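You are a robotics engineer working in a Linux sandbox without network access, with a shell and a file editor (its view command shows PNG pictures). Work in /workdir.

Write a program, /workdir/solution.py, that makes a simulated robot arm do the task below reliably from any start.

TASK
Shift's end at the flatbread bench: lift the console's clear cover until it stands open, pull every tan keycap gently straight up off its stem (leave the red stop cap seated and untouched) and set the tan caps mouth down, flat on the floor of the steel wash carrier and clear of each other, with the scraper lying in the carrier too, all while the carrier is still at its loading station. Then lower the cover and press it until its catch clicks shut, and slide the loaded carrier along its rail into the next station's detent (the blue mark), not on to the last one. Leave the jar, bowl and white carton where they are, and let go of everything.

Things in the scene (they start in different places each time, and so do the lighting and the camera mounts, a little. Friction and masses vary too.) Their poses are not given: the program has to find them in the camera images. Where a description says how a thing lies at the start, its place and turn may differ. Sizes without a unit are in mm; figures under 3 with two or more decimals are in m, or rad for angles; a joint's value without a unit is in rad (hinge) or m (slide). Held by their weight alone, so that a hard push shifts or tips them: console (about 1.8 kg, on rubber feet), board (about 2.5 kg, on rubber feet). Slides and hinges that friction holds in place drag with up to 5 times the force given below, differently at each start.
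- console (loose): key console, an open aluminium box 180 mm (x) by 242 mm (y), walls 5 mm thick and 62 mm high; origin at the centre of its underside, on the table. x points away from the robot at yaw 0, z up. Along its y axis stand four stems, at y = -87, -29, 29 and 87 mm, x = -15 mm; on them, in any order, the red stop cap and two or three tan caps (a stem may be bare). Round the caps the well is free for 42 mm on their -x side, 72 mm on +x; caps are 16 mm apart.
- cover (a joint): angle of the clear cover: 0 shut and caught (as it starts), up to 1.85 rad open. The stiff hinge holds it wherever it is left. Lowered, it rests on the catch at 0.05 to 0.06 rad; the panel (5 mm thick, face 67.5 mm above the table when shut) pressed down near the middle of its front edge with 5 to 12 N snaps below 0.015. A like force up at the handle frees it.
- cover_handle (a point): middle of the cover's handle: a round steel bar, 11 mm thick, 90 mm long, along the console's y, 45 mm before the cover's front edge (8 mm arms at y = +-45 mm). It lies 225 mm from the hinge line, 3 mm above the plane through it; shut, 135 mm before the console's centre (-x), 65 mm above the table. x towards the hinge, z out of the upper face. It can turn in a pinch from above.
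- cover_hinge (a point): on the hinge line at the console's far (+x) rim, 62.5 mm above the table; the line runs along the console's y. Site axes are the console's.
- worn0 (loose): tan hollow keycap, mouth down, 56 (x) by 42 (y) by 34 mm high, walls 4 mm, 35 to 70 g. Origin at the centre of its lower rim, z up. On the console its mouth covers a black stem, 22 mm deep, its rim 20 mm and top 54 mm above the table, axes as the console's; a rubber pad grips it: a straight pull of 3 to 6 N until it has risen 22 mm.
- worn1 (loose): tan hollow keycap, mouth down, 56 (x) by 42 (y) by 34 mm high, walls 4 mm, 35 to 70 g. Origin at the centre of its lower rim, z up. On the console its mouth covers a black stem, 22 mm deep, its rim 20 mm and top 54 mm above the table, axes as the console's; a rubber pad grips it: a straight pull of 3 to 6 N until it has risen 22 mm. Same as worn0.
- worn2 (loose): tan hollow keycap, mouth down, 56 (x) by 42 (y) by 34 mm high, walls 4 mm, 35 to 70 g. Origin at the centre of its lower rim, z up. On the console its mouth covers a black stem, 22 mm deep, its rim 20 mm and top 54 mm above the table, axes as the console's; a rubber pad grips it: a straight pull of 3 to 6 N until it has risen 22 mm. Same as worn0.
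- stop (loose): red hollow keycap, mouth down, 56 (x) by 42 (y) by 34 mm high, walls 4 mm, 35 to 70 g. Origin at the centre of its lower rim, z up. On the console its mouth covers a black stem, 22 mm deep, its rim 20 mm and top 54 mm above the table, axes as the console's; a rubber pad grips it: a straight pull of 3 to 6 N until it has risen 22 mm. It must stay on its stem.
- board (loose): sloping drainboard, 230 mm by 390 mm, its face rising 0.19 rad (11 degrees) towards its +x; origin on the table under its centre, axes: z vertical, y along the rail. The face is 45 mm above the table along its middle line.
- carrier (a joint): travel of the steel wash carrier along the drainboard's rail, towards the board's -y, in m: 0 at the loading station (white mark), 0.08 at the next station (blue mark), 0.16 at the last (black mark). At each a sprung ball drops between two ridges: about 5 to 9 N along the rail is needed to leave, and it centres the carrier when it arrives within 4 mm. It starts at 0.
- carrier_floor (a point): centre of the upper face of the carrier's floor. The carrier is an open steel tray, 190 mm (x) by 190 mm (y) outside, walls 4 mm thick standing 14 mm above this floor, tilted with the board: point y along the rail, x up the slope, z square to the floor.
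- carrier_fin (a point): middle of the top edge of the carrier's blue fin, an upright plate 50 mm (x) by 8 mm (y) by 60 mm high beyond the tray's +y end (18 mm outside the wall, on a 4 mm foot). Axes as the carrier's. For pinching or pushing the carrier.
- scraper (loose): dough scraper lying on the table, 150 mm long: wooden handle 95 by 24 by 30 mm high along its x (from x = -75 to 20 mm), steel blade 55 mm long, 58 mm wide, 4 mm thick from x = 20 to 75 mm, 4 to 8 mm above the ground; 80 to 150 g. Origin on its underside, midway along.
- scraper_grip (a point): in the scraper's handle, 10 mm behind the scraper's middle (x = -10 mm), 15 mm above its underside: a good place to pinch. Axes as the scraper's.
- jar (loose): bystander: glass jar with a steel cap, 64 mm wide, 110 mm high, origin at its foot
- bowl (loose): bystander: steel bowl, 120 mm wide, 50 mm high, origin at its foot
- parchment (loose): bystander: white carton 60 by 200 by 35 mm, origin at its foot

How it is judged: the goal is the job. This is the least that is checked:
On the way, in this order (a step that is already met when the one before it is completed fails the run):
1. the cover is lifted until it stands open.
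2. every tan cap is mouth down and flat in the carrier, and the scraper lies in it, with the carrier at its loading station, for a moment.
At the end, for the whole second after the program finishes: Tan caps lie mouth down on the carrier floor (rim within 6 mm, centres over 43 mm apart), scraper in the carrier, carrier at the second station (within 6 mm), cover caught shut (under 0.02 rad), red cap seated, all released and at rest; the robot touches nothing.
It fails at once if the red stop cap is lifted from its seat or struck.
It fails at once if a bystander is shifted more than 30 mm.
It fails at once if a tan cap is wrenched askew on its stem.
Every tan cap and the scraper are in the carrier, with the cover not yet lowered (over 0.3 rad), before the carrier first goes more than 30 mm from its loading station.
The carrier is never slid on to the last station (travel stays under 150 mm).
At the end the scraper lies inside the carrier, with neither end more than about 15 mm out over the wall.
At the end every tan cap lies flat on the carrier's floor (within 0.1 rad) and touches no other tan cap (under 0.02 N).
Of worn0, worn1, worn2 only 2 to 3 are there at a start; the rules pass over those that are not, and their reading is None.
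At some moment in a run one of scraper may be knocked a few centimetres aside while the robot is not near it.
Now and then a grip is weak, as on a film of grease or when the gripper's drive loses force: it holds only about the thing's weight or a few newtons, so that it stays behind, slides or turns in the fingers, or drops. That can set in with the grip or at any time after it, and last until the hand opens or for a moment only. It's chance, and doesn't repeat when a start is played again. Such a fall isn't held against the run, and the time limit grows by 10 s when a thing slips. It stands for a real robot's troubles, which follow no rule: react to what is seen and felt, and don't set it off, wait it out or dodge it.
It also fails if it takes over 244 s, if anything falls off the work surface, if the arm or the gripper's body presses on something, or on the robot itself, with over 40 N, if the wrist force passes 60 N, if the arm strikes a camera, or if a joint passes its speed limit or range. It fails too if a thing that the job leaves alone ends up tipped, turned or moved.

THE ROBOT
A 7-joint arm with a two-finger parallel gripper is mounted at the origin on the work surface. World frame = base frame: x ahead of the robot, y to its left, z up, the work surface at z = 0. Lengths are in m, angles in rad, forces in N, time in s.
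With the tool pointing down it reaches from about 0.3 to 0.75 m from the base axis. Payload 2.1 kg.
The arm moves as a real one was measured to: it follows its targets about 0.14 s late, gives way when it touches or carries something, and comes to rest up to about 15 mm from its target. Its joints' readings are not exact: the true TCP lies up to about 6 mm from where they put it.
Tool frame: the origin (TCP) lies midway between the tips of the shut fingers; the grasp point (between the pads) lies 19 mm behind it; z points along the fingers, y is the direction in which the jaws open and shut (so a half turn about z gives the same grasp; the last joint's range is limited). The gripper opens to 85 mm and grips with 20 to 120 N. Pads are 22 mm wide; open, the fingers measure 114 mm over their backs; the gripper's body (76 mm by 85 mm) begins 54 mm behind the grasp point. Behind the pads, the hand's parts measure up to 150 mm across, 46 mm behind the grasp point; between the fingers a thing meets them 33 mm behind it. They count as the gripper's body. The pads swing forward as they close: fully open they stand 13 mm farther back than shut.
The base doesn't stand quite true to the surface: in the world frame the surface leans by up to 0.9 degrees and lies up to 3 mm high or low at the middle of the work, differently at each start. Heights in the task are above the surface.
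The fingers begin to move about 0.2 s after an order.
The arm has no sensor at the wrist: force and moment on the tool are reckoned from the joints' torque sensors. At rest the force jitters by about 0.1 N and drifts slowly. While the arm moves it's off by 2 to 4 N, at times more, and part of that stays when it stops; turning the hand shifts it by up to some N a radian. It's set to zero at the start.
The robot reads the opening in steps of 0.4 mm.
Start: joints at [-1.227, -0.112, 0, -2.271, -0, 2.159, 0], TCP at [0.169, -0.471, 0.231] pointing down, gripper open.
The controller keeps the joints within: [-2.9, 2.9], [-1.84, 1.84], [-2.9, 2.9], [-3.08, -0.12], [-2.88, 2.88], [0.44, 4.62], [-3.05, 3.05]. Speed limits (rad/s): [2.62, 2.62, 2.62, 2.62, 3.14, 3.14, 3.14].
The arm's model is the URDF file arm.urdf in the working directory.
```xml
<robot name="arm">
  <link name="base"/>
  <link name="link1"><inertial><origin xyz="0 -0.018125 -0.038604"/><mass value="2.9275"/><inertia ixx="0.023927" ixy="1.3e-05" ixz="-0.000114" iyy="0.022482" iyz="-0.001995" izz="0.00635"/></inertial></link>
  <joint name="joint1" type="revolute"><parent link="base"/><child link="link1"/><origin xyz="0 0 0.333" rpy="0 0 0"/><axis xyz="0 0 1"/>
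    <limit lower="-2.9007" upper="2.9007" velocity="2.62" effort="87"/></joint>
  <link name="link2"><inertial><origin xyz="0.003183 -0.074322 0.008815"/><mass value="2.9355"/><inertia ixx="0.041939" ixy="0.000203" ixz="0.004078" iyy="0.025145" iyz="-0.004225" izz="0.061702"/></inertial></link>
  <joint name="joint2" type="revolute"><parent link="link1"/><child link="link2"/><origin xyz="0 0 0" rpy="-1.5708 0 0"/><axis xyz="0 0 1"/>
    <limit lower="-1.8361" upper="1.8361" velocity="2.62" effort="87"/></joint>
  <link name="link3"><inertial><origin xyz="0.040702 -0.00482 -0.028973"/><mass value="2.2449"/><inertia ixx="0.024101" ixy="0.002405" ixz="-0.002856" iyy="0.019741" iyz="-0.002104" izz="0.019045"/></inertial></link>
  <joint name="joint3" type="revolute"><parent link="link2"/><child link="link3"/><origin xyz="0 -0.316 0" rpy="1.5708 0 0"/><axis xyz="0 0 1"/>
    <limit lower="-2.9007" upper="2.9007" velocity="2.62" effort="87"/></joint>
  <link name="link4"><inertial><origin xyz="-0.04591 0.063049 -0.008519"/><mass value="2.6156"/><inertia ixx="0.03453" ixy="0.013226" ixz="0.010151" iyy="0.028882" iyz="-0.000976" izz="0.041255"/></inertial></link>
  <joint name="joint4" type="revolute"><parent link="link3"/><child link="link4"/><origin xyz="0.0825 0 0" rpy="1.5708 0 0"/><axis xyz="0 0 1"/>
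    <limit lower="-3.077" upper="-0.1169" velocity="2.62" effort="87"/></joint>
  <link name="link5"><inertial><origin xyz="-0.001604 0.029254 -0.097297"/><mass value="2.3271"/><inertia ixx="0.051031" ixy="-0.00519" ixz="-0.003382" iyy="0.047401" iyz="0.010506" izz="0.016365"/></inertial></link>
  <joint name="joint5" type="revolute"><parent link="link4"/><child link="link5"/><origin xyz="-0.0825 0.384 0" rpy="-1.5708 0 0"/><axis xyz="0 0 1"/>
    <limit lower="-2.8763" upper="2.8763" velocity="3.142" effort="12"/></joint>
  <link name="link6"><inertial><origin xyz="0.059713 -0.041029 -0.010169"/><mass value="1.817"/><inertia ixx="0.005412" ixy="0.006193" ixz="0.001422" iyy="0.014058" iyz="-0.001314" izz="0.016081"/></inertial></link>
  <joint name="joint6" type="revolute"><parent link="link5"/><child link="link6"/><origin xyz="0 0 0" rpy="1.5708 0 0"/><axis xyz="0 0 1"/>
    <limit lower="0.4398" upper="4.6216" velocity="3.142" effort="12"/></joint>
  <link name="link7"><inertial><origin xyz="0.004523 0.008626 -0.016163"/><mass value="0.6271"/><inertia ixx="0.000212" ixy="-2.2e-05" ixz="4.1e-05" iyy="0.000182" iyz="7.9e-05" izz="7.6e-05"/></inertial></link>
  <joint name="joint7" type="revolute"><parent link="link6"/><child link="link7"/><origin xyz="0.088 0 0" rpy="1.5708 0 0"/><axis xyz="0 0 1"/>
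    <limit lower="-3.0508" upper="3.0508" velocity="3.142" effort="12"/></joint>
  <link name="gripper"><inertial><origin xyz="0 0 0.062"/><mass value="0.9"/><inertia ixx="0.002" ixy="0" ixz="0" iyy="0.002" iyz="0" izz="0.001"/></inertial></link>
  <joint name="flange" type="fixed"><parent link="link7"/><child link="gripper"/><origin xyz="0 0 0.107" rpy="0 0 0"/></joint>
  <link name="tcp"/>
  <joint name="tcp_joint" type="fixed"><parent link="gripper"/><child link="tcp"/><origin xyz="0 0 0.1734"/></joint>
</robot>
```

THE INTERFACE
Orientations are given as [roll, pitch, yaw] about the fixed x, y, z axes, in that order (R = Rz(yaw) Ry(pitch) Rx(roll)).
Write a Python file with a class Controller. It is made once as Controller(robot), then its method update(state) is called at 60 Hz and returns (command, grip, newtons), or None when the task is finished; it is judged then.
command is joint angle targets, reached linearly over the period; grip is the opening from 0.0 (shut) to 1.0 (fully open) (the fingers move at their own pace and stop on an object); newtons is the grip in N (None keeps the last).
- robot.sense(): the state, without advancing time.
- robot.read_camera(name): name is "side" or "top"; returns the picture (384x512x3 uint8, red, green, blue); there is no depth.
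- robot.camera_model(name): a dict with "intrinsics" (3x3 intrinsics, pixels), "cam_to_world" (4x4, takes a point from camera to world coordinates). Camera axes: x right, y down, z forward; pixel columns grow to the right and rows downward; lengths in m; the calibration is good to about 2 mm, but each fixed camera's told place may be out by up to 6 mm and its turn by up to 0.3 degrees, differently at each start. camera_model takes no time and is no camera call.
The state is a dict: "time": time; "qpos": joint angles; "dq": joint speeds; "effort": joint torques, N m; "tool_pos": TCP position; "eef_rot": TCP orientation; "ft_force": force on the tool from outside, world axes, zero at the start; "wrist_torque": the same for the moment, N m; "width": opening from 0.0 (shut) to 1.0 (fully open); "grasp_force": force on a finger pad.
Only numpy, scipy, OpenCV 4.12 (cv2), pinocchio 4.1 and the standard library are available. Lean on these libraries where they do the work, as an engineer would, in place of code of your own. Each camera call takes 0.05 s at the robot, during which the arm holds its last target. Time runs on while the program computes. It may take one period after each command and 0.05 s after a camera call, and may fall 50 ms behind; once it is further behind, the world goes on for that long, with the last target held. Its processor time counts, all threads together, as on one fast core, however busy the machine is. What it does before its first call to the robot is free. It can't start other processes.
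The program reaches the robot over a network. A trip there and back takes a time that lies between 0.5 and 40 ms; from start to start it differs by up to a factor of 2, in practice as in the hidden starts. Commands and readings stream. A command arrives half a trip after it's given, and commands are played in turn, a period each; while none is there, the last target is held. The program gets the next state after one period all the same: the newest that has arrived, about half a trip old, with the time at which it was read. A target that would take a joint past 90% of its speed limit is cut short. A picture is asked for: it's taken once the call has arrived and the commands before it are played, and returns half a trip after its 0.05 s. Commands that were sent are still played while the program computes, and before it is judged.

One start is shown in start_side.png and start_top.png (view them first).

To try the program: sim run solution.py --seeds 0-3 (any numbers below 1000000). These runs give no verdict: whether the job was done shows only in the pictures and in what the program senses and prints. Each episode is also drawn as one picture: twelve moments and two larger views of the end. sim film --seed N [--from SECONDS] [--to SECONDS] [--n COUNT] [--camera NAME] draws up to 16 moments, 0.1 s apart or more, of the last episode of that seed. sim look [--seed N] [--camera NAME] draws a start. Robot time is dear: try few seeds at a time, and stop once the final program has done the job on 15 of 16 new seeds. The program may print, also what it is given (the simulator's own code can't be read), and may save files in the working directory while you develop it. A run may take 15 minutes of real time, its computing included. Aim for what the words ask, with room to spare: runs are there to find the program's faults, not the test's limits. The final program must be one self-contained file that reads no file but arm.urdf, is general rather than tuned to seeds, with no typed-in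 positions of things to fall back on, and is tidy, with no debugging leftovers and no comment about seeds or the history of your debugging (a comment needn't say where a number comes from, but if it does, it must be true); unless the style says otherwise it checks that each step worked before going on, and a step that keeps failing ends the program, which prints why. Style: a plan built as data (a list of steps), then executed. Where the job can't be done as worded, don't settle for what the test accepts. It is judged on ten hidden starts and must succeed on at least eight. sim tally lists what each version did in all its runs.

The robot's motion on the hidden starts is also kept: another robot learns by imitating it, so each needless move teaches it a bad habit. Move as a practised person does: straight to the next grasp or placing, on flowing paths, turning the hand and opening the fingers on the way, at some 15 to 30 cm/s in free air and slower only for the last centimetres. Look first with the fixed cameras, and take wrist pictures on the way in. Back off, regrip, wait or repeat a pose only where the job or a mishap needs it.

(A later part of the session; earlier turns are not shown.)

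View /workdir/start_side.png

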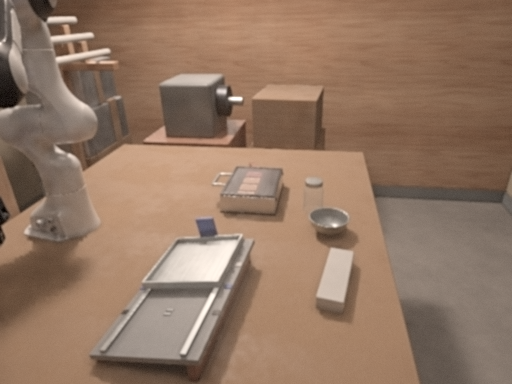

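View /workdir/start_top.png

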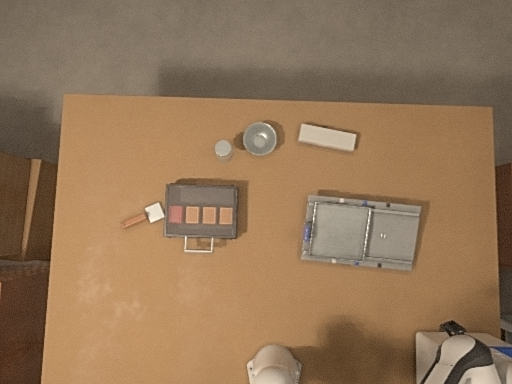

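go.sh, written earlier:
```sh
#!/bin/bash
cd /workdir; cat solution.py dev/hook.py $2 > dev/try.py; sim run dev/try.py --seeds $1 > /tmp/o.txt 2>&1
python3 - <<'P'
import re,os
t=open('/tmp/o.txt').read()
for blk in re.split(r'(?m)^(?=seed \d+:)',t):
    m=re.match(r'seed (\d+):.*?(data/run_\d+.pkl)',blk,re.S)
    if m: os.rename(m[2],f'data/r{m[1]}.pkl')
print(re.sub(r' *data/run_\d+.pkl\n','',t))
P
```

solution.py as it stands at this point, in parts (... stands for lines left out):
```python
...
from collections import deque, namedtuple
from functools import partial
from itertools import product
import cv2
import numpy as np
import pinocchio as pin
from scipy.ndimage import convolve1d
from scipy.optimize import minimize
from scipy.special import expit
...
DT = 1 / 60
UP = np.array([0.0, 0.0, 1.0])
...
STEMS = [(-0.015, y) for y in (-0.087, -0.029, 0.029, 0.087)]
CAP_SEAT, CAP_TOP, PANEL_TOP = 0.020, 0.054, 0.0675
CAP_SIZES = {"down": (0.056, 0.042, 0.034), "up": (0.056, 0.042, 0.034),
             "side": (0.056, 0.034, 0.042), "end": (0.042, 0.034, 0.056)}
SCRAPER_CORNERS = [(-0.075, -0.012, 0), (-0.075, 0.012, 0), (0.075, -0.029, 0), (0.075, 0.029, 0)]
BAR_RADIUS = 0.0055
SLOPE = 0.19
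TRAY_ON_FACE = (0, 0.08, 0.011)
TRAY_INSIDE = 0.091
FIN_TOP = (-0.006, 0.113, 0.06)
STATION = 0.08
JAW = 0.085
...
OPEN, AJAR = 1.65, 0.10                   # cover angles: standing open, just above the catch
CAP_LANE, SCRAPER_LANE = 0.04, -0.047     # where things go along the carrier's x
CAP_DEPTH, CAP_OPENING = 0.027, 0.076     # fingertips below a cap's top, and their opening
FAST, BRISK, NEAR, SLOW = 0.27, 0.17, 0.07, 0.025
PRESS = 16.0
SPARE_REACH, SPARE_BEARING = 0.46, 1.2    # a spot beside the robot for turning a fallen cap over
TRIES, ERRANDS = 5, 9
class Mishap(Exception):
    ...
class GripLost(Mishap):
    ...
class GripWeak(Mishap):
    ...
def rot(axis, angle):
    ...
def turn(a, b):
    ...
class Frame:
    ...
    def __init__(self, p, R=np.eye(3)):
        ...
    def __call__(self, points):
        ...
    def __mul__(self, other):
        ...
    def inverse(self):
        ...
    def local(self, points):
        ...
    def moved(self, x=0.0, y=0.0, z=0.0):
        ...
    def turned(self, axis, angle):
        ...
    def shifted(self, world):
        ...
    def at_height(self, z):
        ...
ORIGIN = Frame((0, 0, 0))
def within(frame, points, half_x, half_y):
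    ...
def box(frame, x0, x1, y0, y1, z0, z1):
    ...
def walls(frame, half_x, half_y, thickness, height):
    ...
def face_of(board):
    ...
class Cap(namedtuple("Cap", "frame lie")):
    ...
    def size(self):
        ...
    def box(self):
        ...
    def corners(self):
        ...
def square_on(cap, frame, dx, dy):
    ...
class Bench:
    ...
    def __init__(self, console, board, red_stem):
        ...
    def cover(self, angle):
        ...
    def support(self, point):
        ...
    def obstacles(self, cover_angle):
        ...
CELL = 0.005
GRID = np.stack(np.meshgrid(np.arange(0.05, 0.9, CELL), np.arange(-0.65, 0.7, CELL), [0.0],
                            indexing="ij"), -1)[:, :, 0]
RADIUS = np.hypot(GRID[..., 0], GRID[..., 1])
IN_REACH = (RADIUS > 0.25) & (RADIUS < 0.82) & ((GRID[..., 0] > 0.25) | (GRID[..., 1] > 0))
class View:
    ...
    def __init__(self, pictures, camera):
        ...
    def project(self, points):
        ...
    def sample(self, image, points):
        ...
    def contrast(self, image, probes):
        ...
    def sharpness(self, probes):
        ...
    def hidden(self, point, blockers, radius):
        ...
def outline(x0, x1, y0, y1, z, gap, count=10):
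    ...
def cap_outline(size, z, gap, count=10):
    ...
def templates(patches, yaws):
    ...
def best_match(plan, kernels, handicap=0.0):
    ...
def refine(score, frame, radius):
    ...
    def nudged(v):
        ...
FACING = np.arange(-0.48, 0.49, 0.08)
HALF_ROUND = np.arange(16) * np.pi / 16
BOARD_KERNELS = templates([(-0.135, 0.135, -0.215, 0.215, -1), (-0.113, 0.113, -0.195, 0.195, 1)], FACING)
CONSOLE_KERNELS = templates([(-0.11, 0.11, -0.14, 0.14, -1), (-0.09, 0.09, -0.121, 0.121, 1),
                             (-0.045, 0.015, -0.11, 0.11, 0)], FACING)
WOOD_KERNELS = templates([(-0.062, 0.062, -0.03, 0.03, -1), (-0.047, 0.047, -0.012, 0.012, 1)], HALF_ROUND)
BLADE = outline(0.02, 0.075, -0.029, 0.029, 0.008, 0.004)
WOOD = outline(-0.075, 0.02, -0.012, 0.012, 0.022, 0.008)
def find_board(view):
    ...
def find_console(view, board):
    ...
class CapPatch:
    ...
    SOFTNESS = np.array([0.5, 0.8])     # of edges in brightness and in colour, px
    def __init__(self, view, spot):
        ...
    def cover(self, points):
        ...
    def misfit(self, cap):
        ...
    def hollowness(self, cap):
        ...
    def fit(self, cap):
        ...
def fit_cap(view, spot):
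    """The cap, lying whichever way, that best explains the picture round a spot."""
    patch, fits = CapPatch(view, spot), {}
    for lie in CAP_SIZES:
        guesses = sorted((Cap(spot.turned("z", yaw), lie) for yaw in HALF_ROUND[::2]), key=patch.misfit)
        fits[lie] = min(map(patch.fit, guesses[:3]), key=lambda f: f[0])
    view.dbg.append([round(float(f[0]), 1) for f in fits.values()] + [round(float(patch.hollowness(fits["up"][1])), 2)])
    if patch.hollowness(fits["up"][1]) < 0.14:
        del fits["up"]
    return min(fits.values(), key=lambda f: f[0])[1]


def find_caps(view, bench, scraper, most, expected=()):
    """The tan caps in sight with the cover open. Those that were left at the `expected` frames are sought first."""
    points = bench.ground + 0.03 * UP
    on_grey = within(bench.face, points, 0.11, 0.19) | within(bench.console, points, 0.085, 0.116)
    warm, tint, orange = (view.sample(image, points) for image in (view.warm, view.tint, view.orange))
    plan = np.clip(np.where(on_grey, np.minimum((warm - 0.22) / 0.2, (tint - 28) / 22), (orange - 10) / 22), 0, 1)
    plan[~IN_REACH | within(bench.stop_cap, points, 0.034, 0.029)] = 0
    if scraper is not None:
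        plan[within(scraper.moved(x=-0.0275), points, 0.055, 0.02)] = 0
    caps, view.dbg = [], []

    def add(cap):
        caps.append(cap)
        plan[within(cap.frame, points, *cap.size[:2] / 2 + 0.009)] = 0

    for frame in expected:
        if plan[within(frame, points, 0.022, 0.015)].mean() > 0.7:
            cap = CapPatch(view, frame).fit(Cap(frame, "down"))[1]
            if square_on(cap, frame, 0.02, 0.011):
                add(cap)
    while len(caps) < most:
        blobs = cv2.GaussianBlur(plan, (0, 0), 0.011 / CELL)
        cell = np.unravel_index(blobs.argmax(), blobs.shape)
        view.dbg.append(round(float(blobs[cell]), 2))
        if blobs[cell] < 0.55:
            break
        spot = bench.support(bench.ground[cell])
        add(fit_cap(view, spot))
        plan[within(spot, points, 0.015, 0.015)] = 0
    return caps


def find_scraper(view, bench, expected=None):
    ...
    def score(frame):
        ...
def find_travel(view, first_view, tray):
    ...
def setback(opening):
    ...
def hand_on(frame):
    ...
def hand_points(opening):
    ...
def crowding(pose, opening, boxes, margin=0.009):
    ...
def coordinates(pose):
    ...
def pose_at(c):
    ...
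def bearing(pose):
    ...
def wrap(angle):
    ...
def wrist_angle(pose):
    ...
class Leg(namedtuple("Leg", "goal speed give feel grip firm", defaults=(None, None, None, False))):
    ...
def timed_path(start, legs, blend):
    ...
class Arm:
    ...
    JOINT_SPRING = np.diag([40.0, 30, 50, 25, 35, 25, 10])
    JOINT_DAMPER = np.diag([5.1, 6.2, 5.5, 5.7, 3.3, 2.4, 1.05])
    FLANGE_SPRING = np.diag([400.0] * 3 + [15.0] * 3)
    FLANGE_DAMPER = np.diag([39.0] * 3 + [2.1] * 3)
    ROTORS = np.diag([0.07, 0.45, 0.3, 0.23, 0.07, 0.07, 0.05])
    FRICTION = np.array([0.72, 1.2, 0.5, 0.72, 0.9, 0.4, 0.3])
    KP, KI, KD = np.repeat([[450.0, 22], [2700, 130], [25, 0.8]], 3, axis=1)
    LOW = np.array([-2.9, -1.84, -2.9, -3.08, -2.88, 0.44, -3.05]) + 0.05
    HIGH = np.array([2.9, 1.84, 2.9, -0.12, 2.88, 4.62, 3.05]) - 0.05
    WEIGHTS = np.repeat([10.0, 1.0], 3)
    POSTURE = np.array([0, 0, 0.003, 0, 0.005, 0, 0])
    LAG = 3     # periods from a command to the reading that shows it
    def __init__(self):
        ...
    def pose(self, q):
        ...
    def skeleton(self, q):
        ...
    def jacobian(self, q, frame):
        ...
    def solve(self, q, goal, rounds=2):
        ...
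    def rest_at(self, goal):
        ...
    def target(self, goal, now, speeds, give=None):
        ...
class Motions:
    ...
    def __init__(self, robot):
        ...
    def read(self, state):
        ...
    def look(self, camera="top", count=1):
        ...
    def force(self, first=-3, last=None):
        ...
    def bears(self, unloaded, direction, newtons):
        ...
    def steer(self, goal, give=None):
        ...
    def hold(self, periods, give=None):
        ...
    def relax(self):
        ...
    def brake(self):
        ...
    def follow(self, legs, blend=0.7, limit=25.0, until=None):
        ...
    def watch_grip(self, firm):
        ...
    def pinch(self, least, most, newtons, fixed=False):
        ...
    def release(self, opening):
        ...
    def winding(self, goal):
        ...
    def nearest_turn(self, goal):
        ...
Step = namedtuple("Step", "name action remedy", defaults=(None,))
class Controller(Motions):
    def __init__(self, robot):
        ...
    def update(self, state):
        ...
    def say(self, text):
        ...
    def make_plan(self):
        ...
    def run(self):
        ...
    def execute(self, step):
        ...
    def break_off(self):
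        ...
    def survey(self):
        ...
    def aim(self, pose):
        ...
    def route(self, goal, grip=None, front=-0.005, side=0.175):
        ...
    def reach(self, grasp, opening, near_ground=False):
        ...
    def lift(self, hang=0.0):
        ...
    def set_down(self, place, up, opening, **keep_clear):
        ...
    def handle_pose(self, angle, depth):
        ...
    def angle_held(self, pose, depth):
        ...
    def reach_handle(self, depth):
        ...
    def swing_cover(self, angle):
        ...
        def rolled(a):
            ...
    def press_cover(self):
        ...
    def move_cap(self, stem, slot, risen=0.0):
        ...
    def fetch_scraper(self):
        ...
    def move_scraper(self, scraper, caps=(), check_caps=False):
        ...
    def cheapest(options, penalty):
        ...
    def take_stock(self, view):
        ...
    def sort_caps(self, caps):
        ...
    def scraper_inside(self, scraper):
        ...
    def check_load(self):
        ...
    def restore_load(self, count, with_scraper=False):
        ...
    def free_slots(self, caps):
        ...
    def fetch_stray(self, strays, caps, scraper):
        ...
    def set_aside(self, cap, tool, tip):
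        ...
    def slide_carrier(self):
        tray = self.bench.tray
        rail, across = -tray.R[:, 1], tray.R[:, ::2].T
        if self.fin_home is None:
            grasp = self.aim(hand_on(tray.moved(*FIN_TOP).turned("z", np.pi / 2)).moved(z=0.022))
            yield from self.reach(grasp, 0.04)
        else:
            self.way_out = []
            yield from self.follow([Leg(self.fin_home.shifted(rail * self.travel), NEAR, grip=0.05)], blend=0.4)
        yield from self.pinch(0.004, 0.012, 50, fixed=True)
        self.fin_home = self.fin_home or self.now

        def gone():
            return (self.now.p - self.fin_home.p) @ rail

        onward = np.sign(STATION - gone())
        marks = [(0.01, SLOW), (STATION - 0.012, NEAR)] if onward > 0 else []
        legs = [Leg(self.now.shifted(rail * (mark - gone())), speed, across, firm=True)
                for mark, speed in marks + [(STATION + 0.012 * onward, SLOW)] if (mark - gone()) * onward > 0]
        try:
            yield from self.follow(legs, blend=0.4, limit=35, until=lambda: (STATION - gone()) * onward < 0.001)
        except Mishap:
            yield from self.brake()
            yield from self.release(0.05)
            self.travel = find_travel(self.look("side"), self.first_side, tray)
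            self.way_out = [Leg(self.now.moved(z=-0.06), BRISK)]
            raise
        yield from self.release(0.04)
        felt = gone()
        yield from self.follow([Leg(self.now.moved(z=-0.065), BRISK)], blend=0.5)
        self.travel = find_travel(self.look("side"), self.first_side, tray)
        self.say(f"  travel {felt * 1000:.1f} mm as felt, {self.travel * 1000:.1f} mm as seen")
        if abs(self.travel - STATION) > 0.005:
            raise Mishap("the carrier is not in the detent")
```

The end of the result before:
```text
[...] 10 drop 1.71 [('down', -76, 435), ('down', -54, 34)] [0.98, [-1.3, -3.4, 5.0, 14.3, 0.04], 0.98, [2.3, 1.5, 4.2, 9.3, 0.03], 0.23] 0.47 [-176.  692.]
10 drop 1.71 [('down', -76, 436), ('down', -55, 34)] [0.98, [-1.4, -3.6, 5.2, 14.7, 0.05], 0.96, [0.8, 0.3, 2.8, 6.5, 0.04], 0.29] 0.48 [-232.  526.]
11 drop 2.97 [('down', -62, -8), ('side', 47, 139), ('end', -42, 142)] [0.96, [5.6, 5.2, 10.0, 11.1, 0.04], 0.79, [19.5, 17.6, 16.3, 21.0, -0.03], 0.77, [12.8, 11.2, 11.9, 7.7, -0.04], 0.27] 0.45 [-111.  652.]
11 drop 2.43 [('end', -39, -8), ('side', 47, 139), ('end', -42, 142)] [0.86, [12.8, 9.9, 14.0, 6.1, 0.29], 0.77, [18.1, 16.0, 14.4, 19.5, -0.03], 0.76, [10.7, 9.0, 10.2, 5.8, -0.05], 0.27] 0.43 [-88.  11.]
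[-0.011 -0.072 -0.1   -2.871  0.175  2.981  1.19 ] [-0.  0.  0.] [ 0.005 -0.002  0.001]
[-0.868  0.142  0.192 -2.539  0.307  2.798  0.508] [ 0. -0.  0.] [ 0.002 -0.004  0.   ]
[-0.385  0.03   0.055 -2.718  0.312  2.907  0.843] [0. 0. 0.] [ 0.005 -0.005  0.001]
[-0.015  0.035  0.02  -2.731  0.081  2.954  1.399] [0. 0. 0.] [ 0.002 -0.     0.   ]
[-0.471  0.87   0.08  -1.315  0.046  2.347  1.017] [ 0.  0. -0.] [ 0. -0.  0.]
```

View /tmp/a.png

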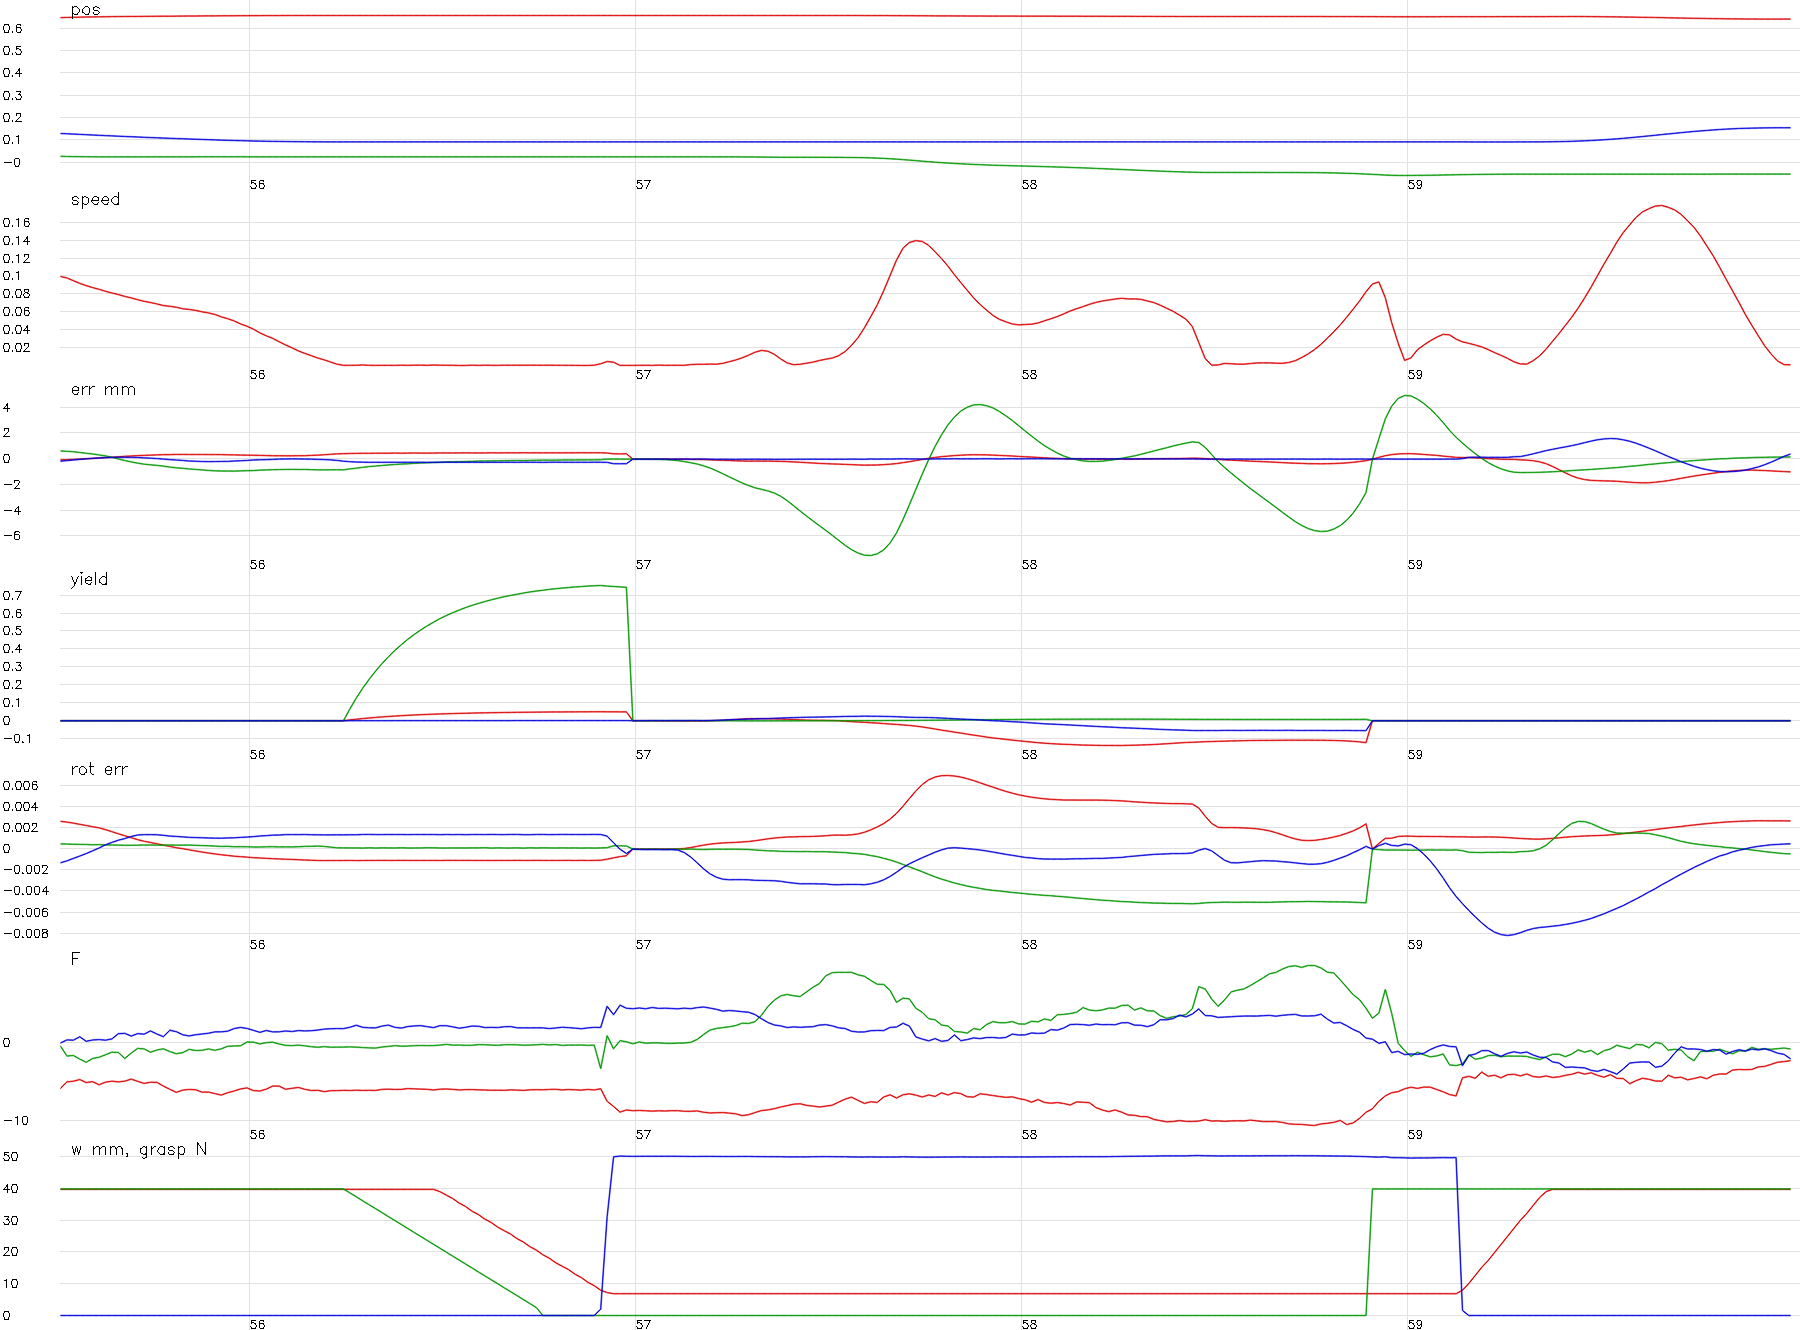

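```bash
cd /workdir; python3 - <<'E'
s=open('solution.py').read()
def R(a,b,n=1):
    global s
    assert s.count(a)>=1,a
    s=s.replace(a,b)
R("onward < 0.001)","onward < 0.004)")
R("""        yield from self.release(0.04)
        felt""","""        self.arm.rest_at(self.arm.goal.shifted(rail * (STATION - gone())))
        yield from self.hold(6)
        yield from self.release(0.04)
        felt""")
R("""        fits[lie] = min(map(patch.fit, guesses[:3]), key=lambda f: f[0])
""","""        fits[lie] = min(map(patch.fit, guesses[:2]), key=lambda f: f[0])
    best = min(fits.values(), key=lambda f: f[0])[1].frame
    for lie in CAP_SIZES:
        guesses = [Cap(best.turned("z", yaw).moved(y=y), lie) for yaw in (0, np.pi / 2) for y in (-0.004, 0, 0.004)]
        fits[lie] = min(fits[lie], patch.fit(min(guesses, key=patch.misfit)), key=lambda f: f[0])
""")
R("0.011 / CELL","0.013 / CELL")
R("blobs[cell] < 0.55","blobs[cell] < 0.5")
open('solution.py','w').write(s)
E
python3 dev/tv3.py 8 9 10 11 | cut -c1-250
cat > dev/drop.py <<'E'
_C2 = Controller
class Controller(_C2):
    """lets go of one thing in mid carry, once"""
    WHICH = None
    def make_plan(s):
        s.rng=np.random.default_rng(int(s.bench.console.p[0]*1e6))
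        s.which=s.rng.integers(len(s.slots)) if s.WHICH is None else (len(s.slots) if s.WHICH=='scraper' else s.WHICH)
        s.u=s.rng.uniform(0.0,1.0); s.dropy=None; s.n=0; s.fake=0
        return super().make_plan()[:-3]
    def set_down(s, place, *a, **k):
        if s.n==s.which: s.dropy=s.now.p[1]+(place.p[1]-s.now.p[1])*s.u+.05
        s.n+=1
        return (yield from super().set_down(place,*a,**k))
    def update(s,st):
        r=super().update(st)
        if getattr(s,'dropy',None) is not None and s.held and s.now.p[1]<s.dropy and s.now.p[2]>.09:
            s.dropy=None; s.fake=14; s.w=s.width; s.say(f'[forced drop at {s.now.p*1000}]')
        if r and getattr(s,'fake',0):
            s.fake-=1; return r[0],(s.w+.005)/JAW,r[2]
        return r
E
dev/go.sh 12-15 dev/drop.py
```

```text
8 drop 1.60 [('down', 11, 410), ('up', 81, 222)] [0.94, [0.6, -0.4, 3.0, 13.2, 0.03], 0.82, [4.7, 4.6, 6.1, 5.1, 0.21], 0.32] 0.4 [-135.  675.]
8 drop 1.57 [('down', 11, 410), ('up', 80, 222)] [0.94, [0.8, -0.2, 3.0, 13.1, 0.03], 0.83, [4.4, 4.3, 5.9, 4.9, 0.21], 0.32] 0.43 [-187.  628.]
9 drop 2.45 [('down', -56, 27), ('down', -62, -62), ('side', 22, 165)] [0.97, [2.3, 1.9, 2.8, 7.9, 0.03], 0.97, [3.3, 2.3, 3.8, 5.0, 0.06], 0.85, [16.6, 15.0, 13.8, 16.2, -0.05], 0.32] 0.53 [-55. 721.]
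9 drop 2.66 [('down', -56, 27), ('down', -62, -62), ('side', 22, 166)] [0.97, [2.5, 2.0, 2.7, 8.1, 0.04], 0.97, [3.2, 2.1, 3.7, 4.9, 0.07], 0.85, [16.5, 14.8, 13.7, 16.1, -0.05], 0.33] 0.51 [-192.  123.]
10 drop 1.65 [('down', -76, 435), ('down', -54, 34)] [0.95, [-1.3, -3.4, 5.0, 14.3, 0.04], 0.94, [2.3, 1.5, 4.2, 9.2, 0.03], 0.19] 0.47 [-176.  692.]
10 drop 1.68 [('down', -76, 436), ('down', -54, 34)] [0.95, [-1.4, -3.6, 5.2, 14.6, 0.05], 0.91, [0.8, 0.3, 2.8, 6.5, 0.04], 0.24] 0.48 [-232.  526.]
11 drop 2.65 [('down', -62, -8), ('side', 47, 139), ('end', -42, 142)] [0.91, [5.6, 5.2, 10.0, 11.1, 0.04], 0.73, [19.5, 17.6, 16.3, 21.0, -0.03], 0.69, [12.8, 11.2, 11.9, 7.7, -0.05], 0.23] 0.45 [-111.  652.]
11 drop 2.62 [('end', -38, -8), ('side', 47, 139), ('end', -42, 142)] [0.76, [12.8, 9.9, 9.9, 6.1, 0.29], 0.71, [18.1, 16.0, 14.4, 19.4, -0.03], 0.68, [10.7, 9.0, 10.3, 5.8, -0.05], 0.23] 0.43 [-88.  11.]
seed 12: ran (58.17 s, 3.1 s of it while the program computed)
  peaks (forces smoothed over 0.04 s; joint_speed as a share of its limit): {'wrist_N': 12.08, 'joint_speed': 0.7}
  printed:
       0.0 s  open the cover
       8.6 s  move the cap on stem 0 to the carrier
      15.2 s    set down +7 mm from the expected height
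      15.5 s  move the cap on stem 3 to the carrier
      19.9 s    mishap: the grip went weak; the cap is still on its stem
      23.5 s  [forced drop at [559.2 130.  148. ]]
      24.2 s    mishap: it slipped from the fingers
      26.7 s    seen: 1 caps in place, 0 on stems, astray: ['end']
      32.0 s    mishap: the fingers shut to 0 mm
      34.9 s    seen: 1 caps in place, 0 on stems, astray: ['end']
      39.7 s    mishap: the fingers shut to 0 mm
      42.6 s    seen: 1 caps in place, 0 on stems, astray: ['end']
      47.5 s    mishap: the fingers shut to 0 mm
      50.5 s    seen: 1 caps in place, 0 on stems, astray: ['end']
      55.0 s    mishap: the fingers shut to 0 mm
      55.5 s  stopping: could not move the cap on stem 3 to the carrier: the fingers shut to 0 mm
seed 13: ran (49.21 s, 3.64 s of it while the program computed)
  peaks (forces smoothed over 0.04 s; joint_speed as a share of its limit): {'wrist_N': 38.21, 'joint_speed': 0.75}
  printed:
       0.0 s  open the cover
       8.5 s  move the cap on stem 0 to the carrier
      13.8 s  [forced drop at [555.3 -50.2 148. ]]
      14.4 s    mishap: it slipped from the fingers
      16.9 s    seen: 0 caps in place, 2 on stems, astray: ['down']
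      22.2 s    mishap: the hand met something hard
      24.5 s    seen: 0 caps in place, 2 on stems, astray: ['down']
      29.5 s    mishap: the fingers shut to 0 mm
      32.2 s    seen: 0 caps in place, 2 on stems, astray: ['side']
      37.4 s    mishap: the fingers shut to 0 mm
      40.3 s    seen: 0 caps in place, 2 on stems, astray: ['end']
      46.4 s    mishap: the fingers shut to 0 mm
      47.0 s  stopping: could not move the cap on stem 0 to the carrier: the fingers shut to 0 mm
seed 14: stopped at 59.71 s: the force at the wrist passed 60 N (59.71 s, 6.62 s of it while the program computed)
  peaks (forces smoothed over 0.04 s; joint_speed as a share of its limit): {'wrist_N': 64.53, 'joint_speed': 0.79}
  printed:
       0.0 s  open the cover
       8.5 s  move the cap on stem 0 to the carrier
      15.1 s    set down +6 mm from the expected height
      15.4 s  move the cap on stem 1 to the carrier
      22.4 s    set down +7 mm from the expected height
      22.7 s  move the cap on stem 2 to the carrier
      27.9 s  [forced drop at [517.  228.2 146.1]]
      28.5 s    mishap: it slipped from the fingers
      30.7 s    seen: 0 caps in place, 0 on stems, astray: ['down', 'down', 'end']
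      38.0 s    set down +24 mm from the expected height
      40.1 s    seen: 0 caps in place, 0 on stems, astray: ['down', 'end', 'end']
      46.0 s    mishap: the fingers shut to 0 mm
      48.6 s    seen: 0 caps in place, 0 on stems, astray: ['down', 'end', 'end']
      53.6 s    mishap: the fingers shut to 0 mm
      56.2 s    seen: 0 caps in place, 0 on stems, astray: ['down', 'end', 'side']
      59.7 s    mishap: the hand met something hard
seed 15: ran (56.88 s, 2.07 s of it while the program computed)
  peaks (forces smoothed over 0.04 s; joint_speed as a share of its limit): {'wrist_N': 11.37, 'joint_speed': 0.42}
  printed:
       0.0 s  open the cover
       8.2 s  move the cap on stem 0 to the carrier
      13.2 s  [forced drop at [518.5 -74.  148. ]]
      13.8 s    mishap: it slipped from the fingers
      16.1 s    seen: 0 caps in place, 2 on stems, astray: ['down']
      22.4 s    set down +0 mm from the expected height
      24.6 s    seen: 1 caps in place, 2 on stems, astray: []
      24.6 s  move the cap on stem 1 to the carrier
      31.7 s    set down +1 mm from the expected height
      32.0 s  move the cap on stem 2 to the carrier
      36.1 s    mishap: the grip went weak; the cap is still on its stem
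      40.9 s    set down +6 mm from the expected height
      41.2 s  move the scraper to the carrier
      51.6 s    set down -3 mm from the expected height
      51.9 s  check the load
      55.2 s  the job is done
seed 12 drawn, picture: /workdir/pics/film_44_12.png
seed 13 drawn, picture: /workdir/pics/film_44_13.png
seed 14 drawn, picture: /workdir/pics/film_44_14.png
seed 15 drawn, picture: /workdir/pics/film_44_15.png
4 run
```

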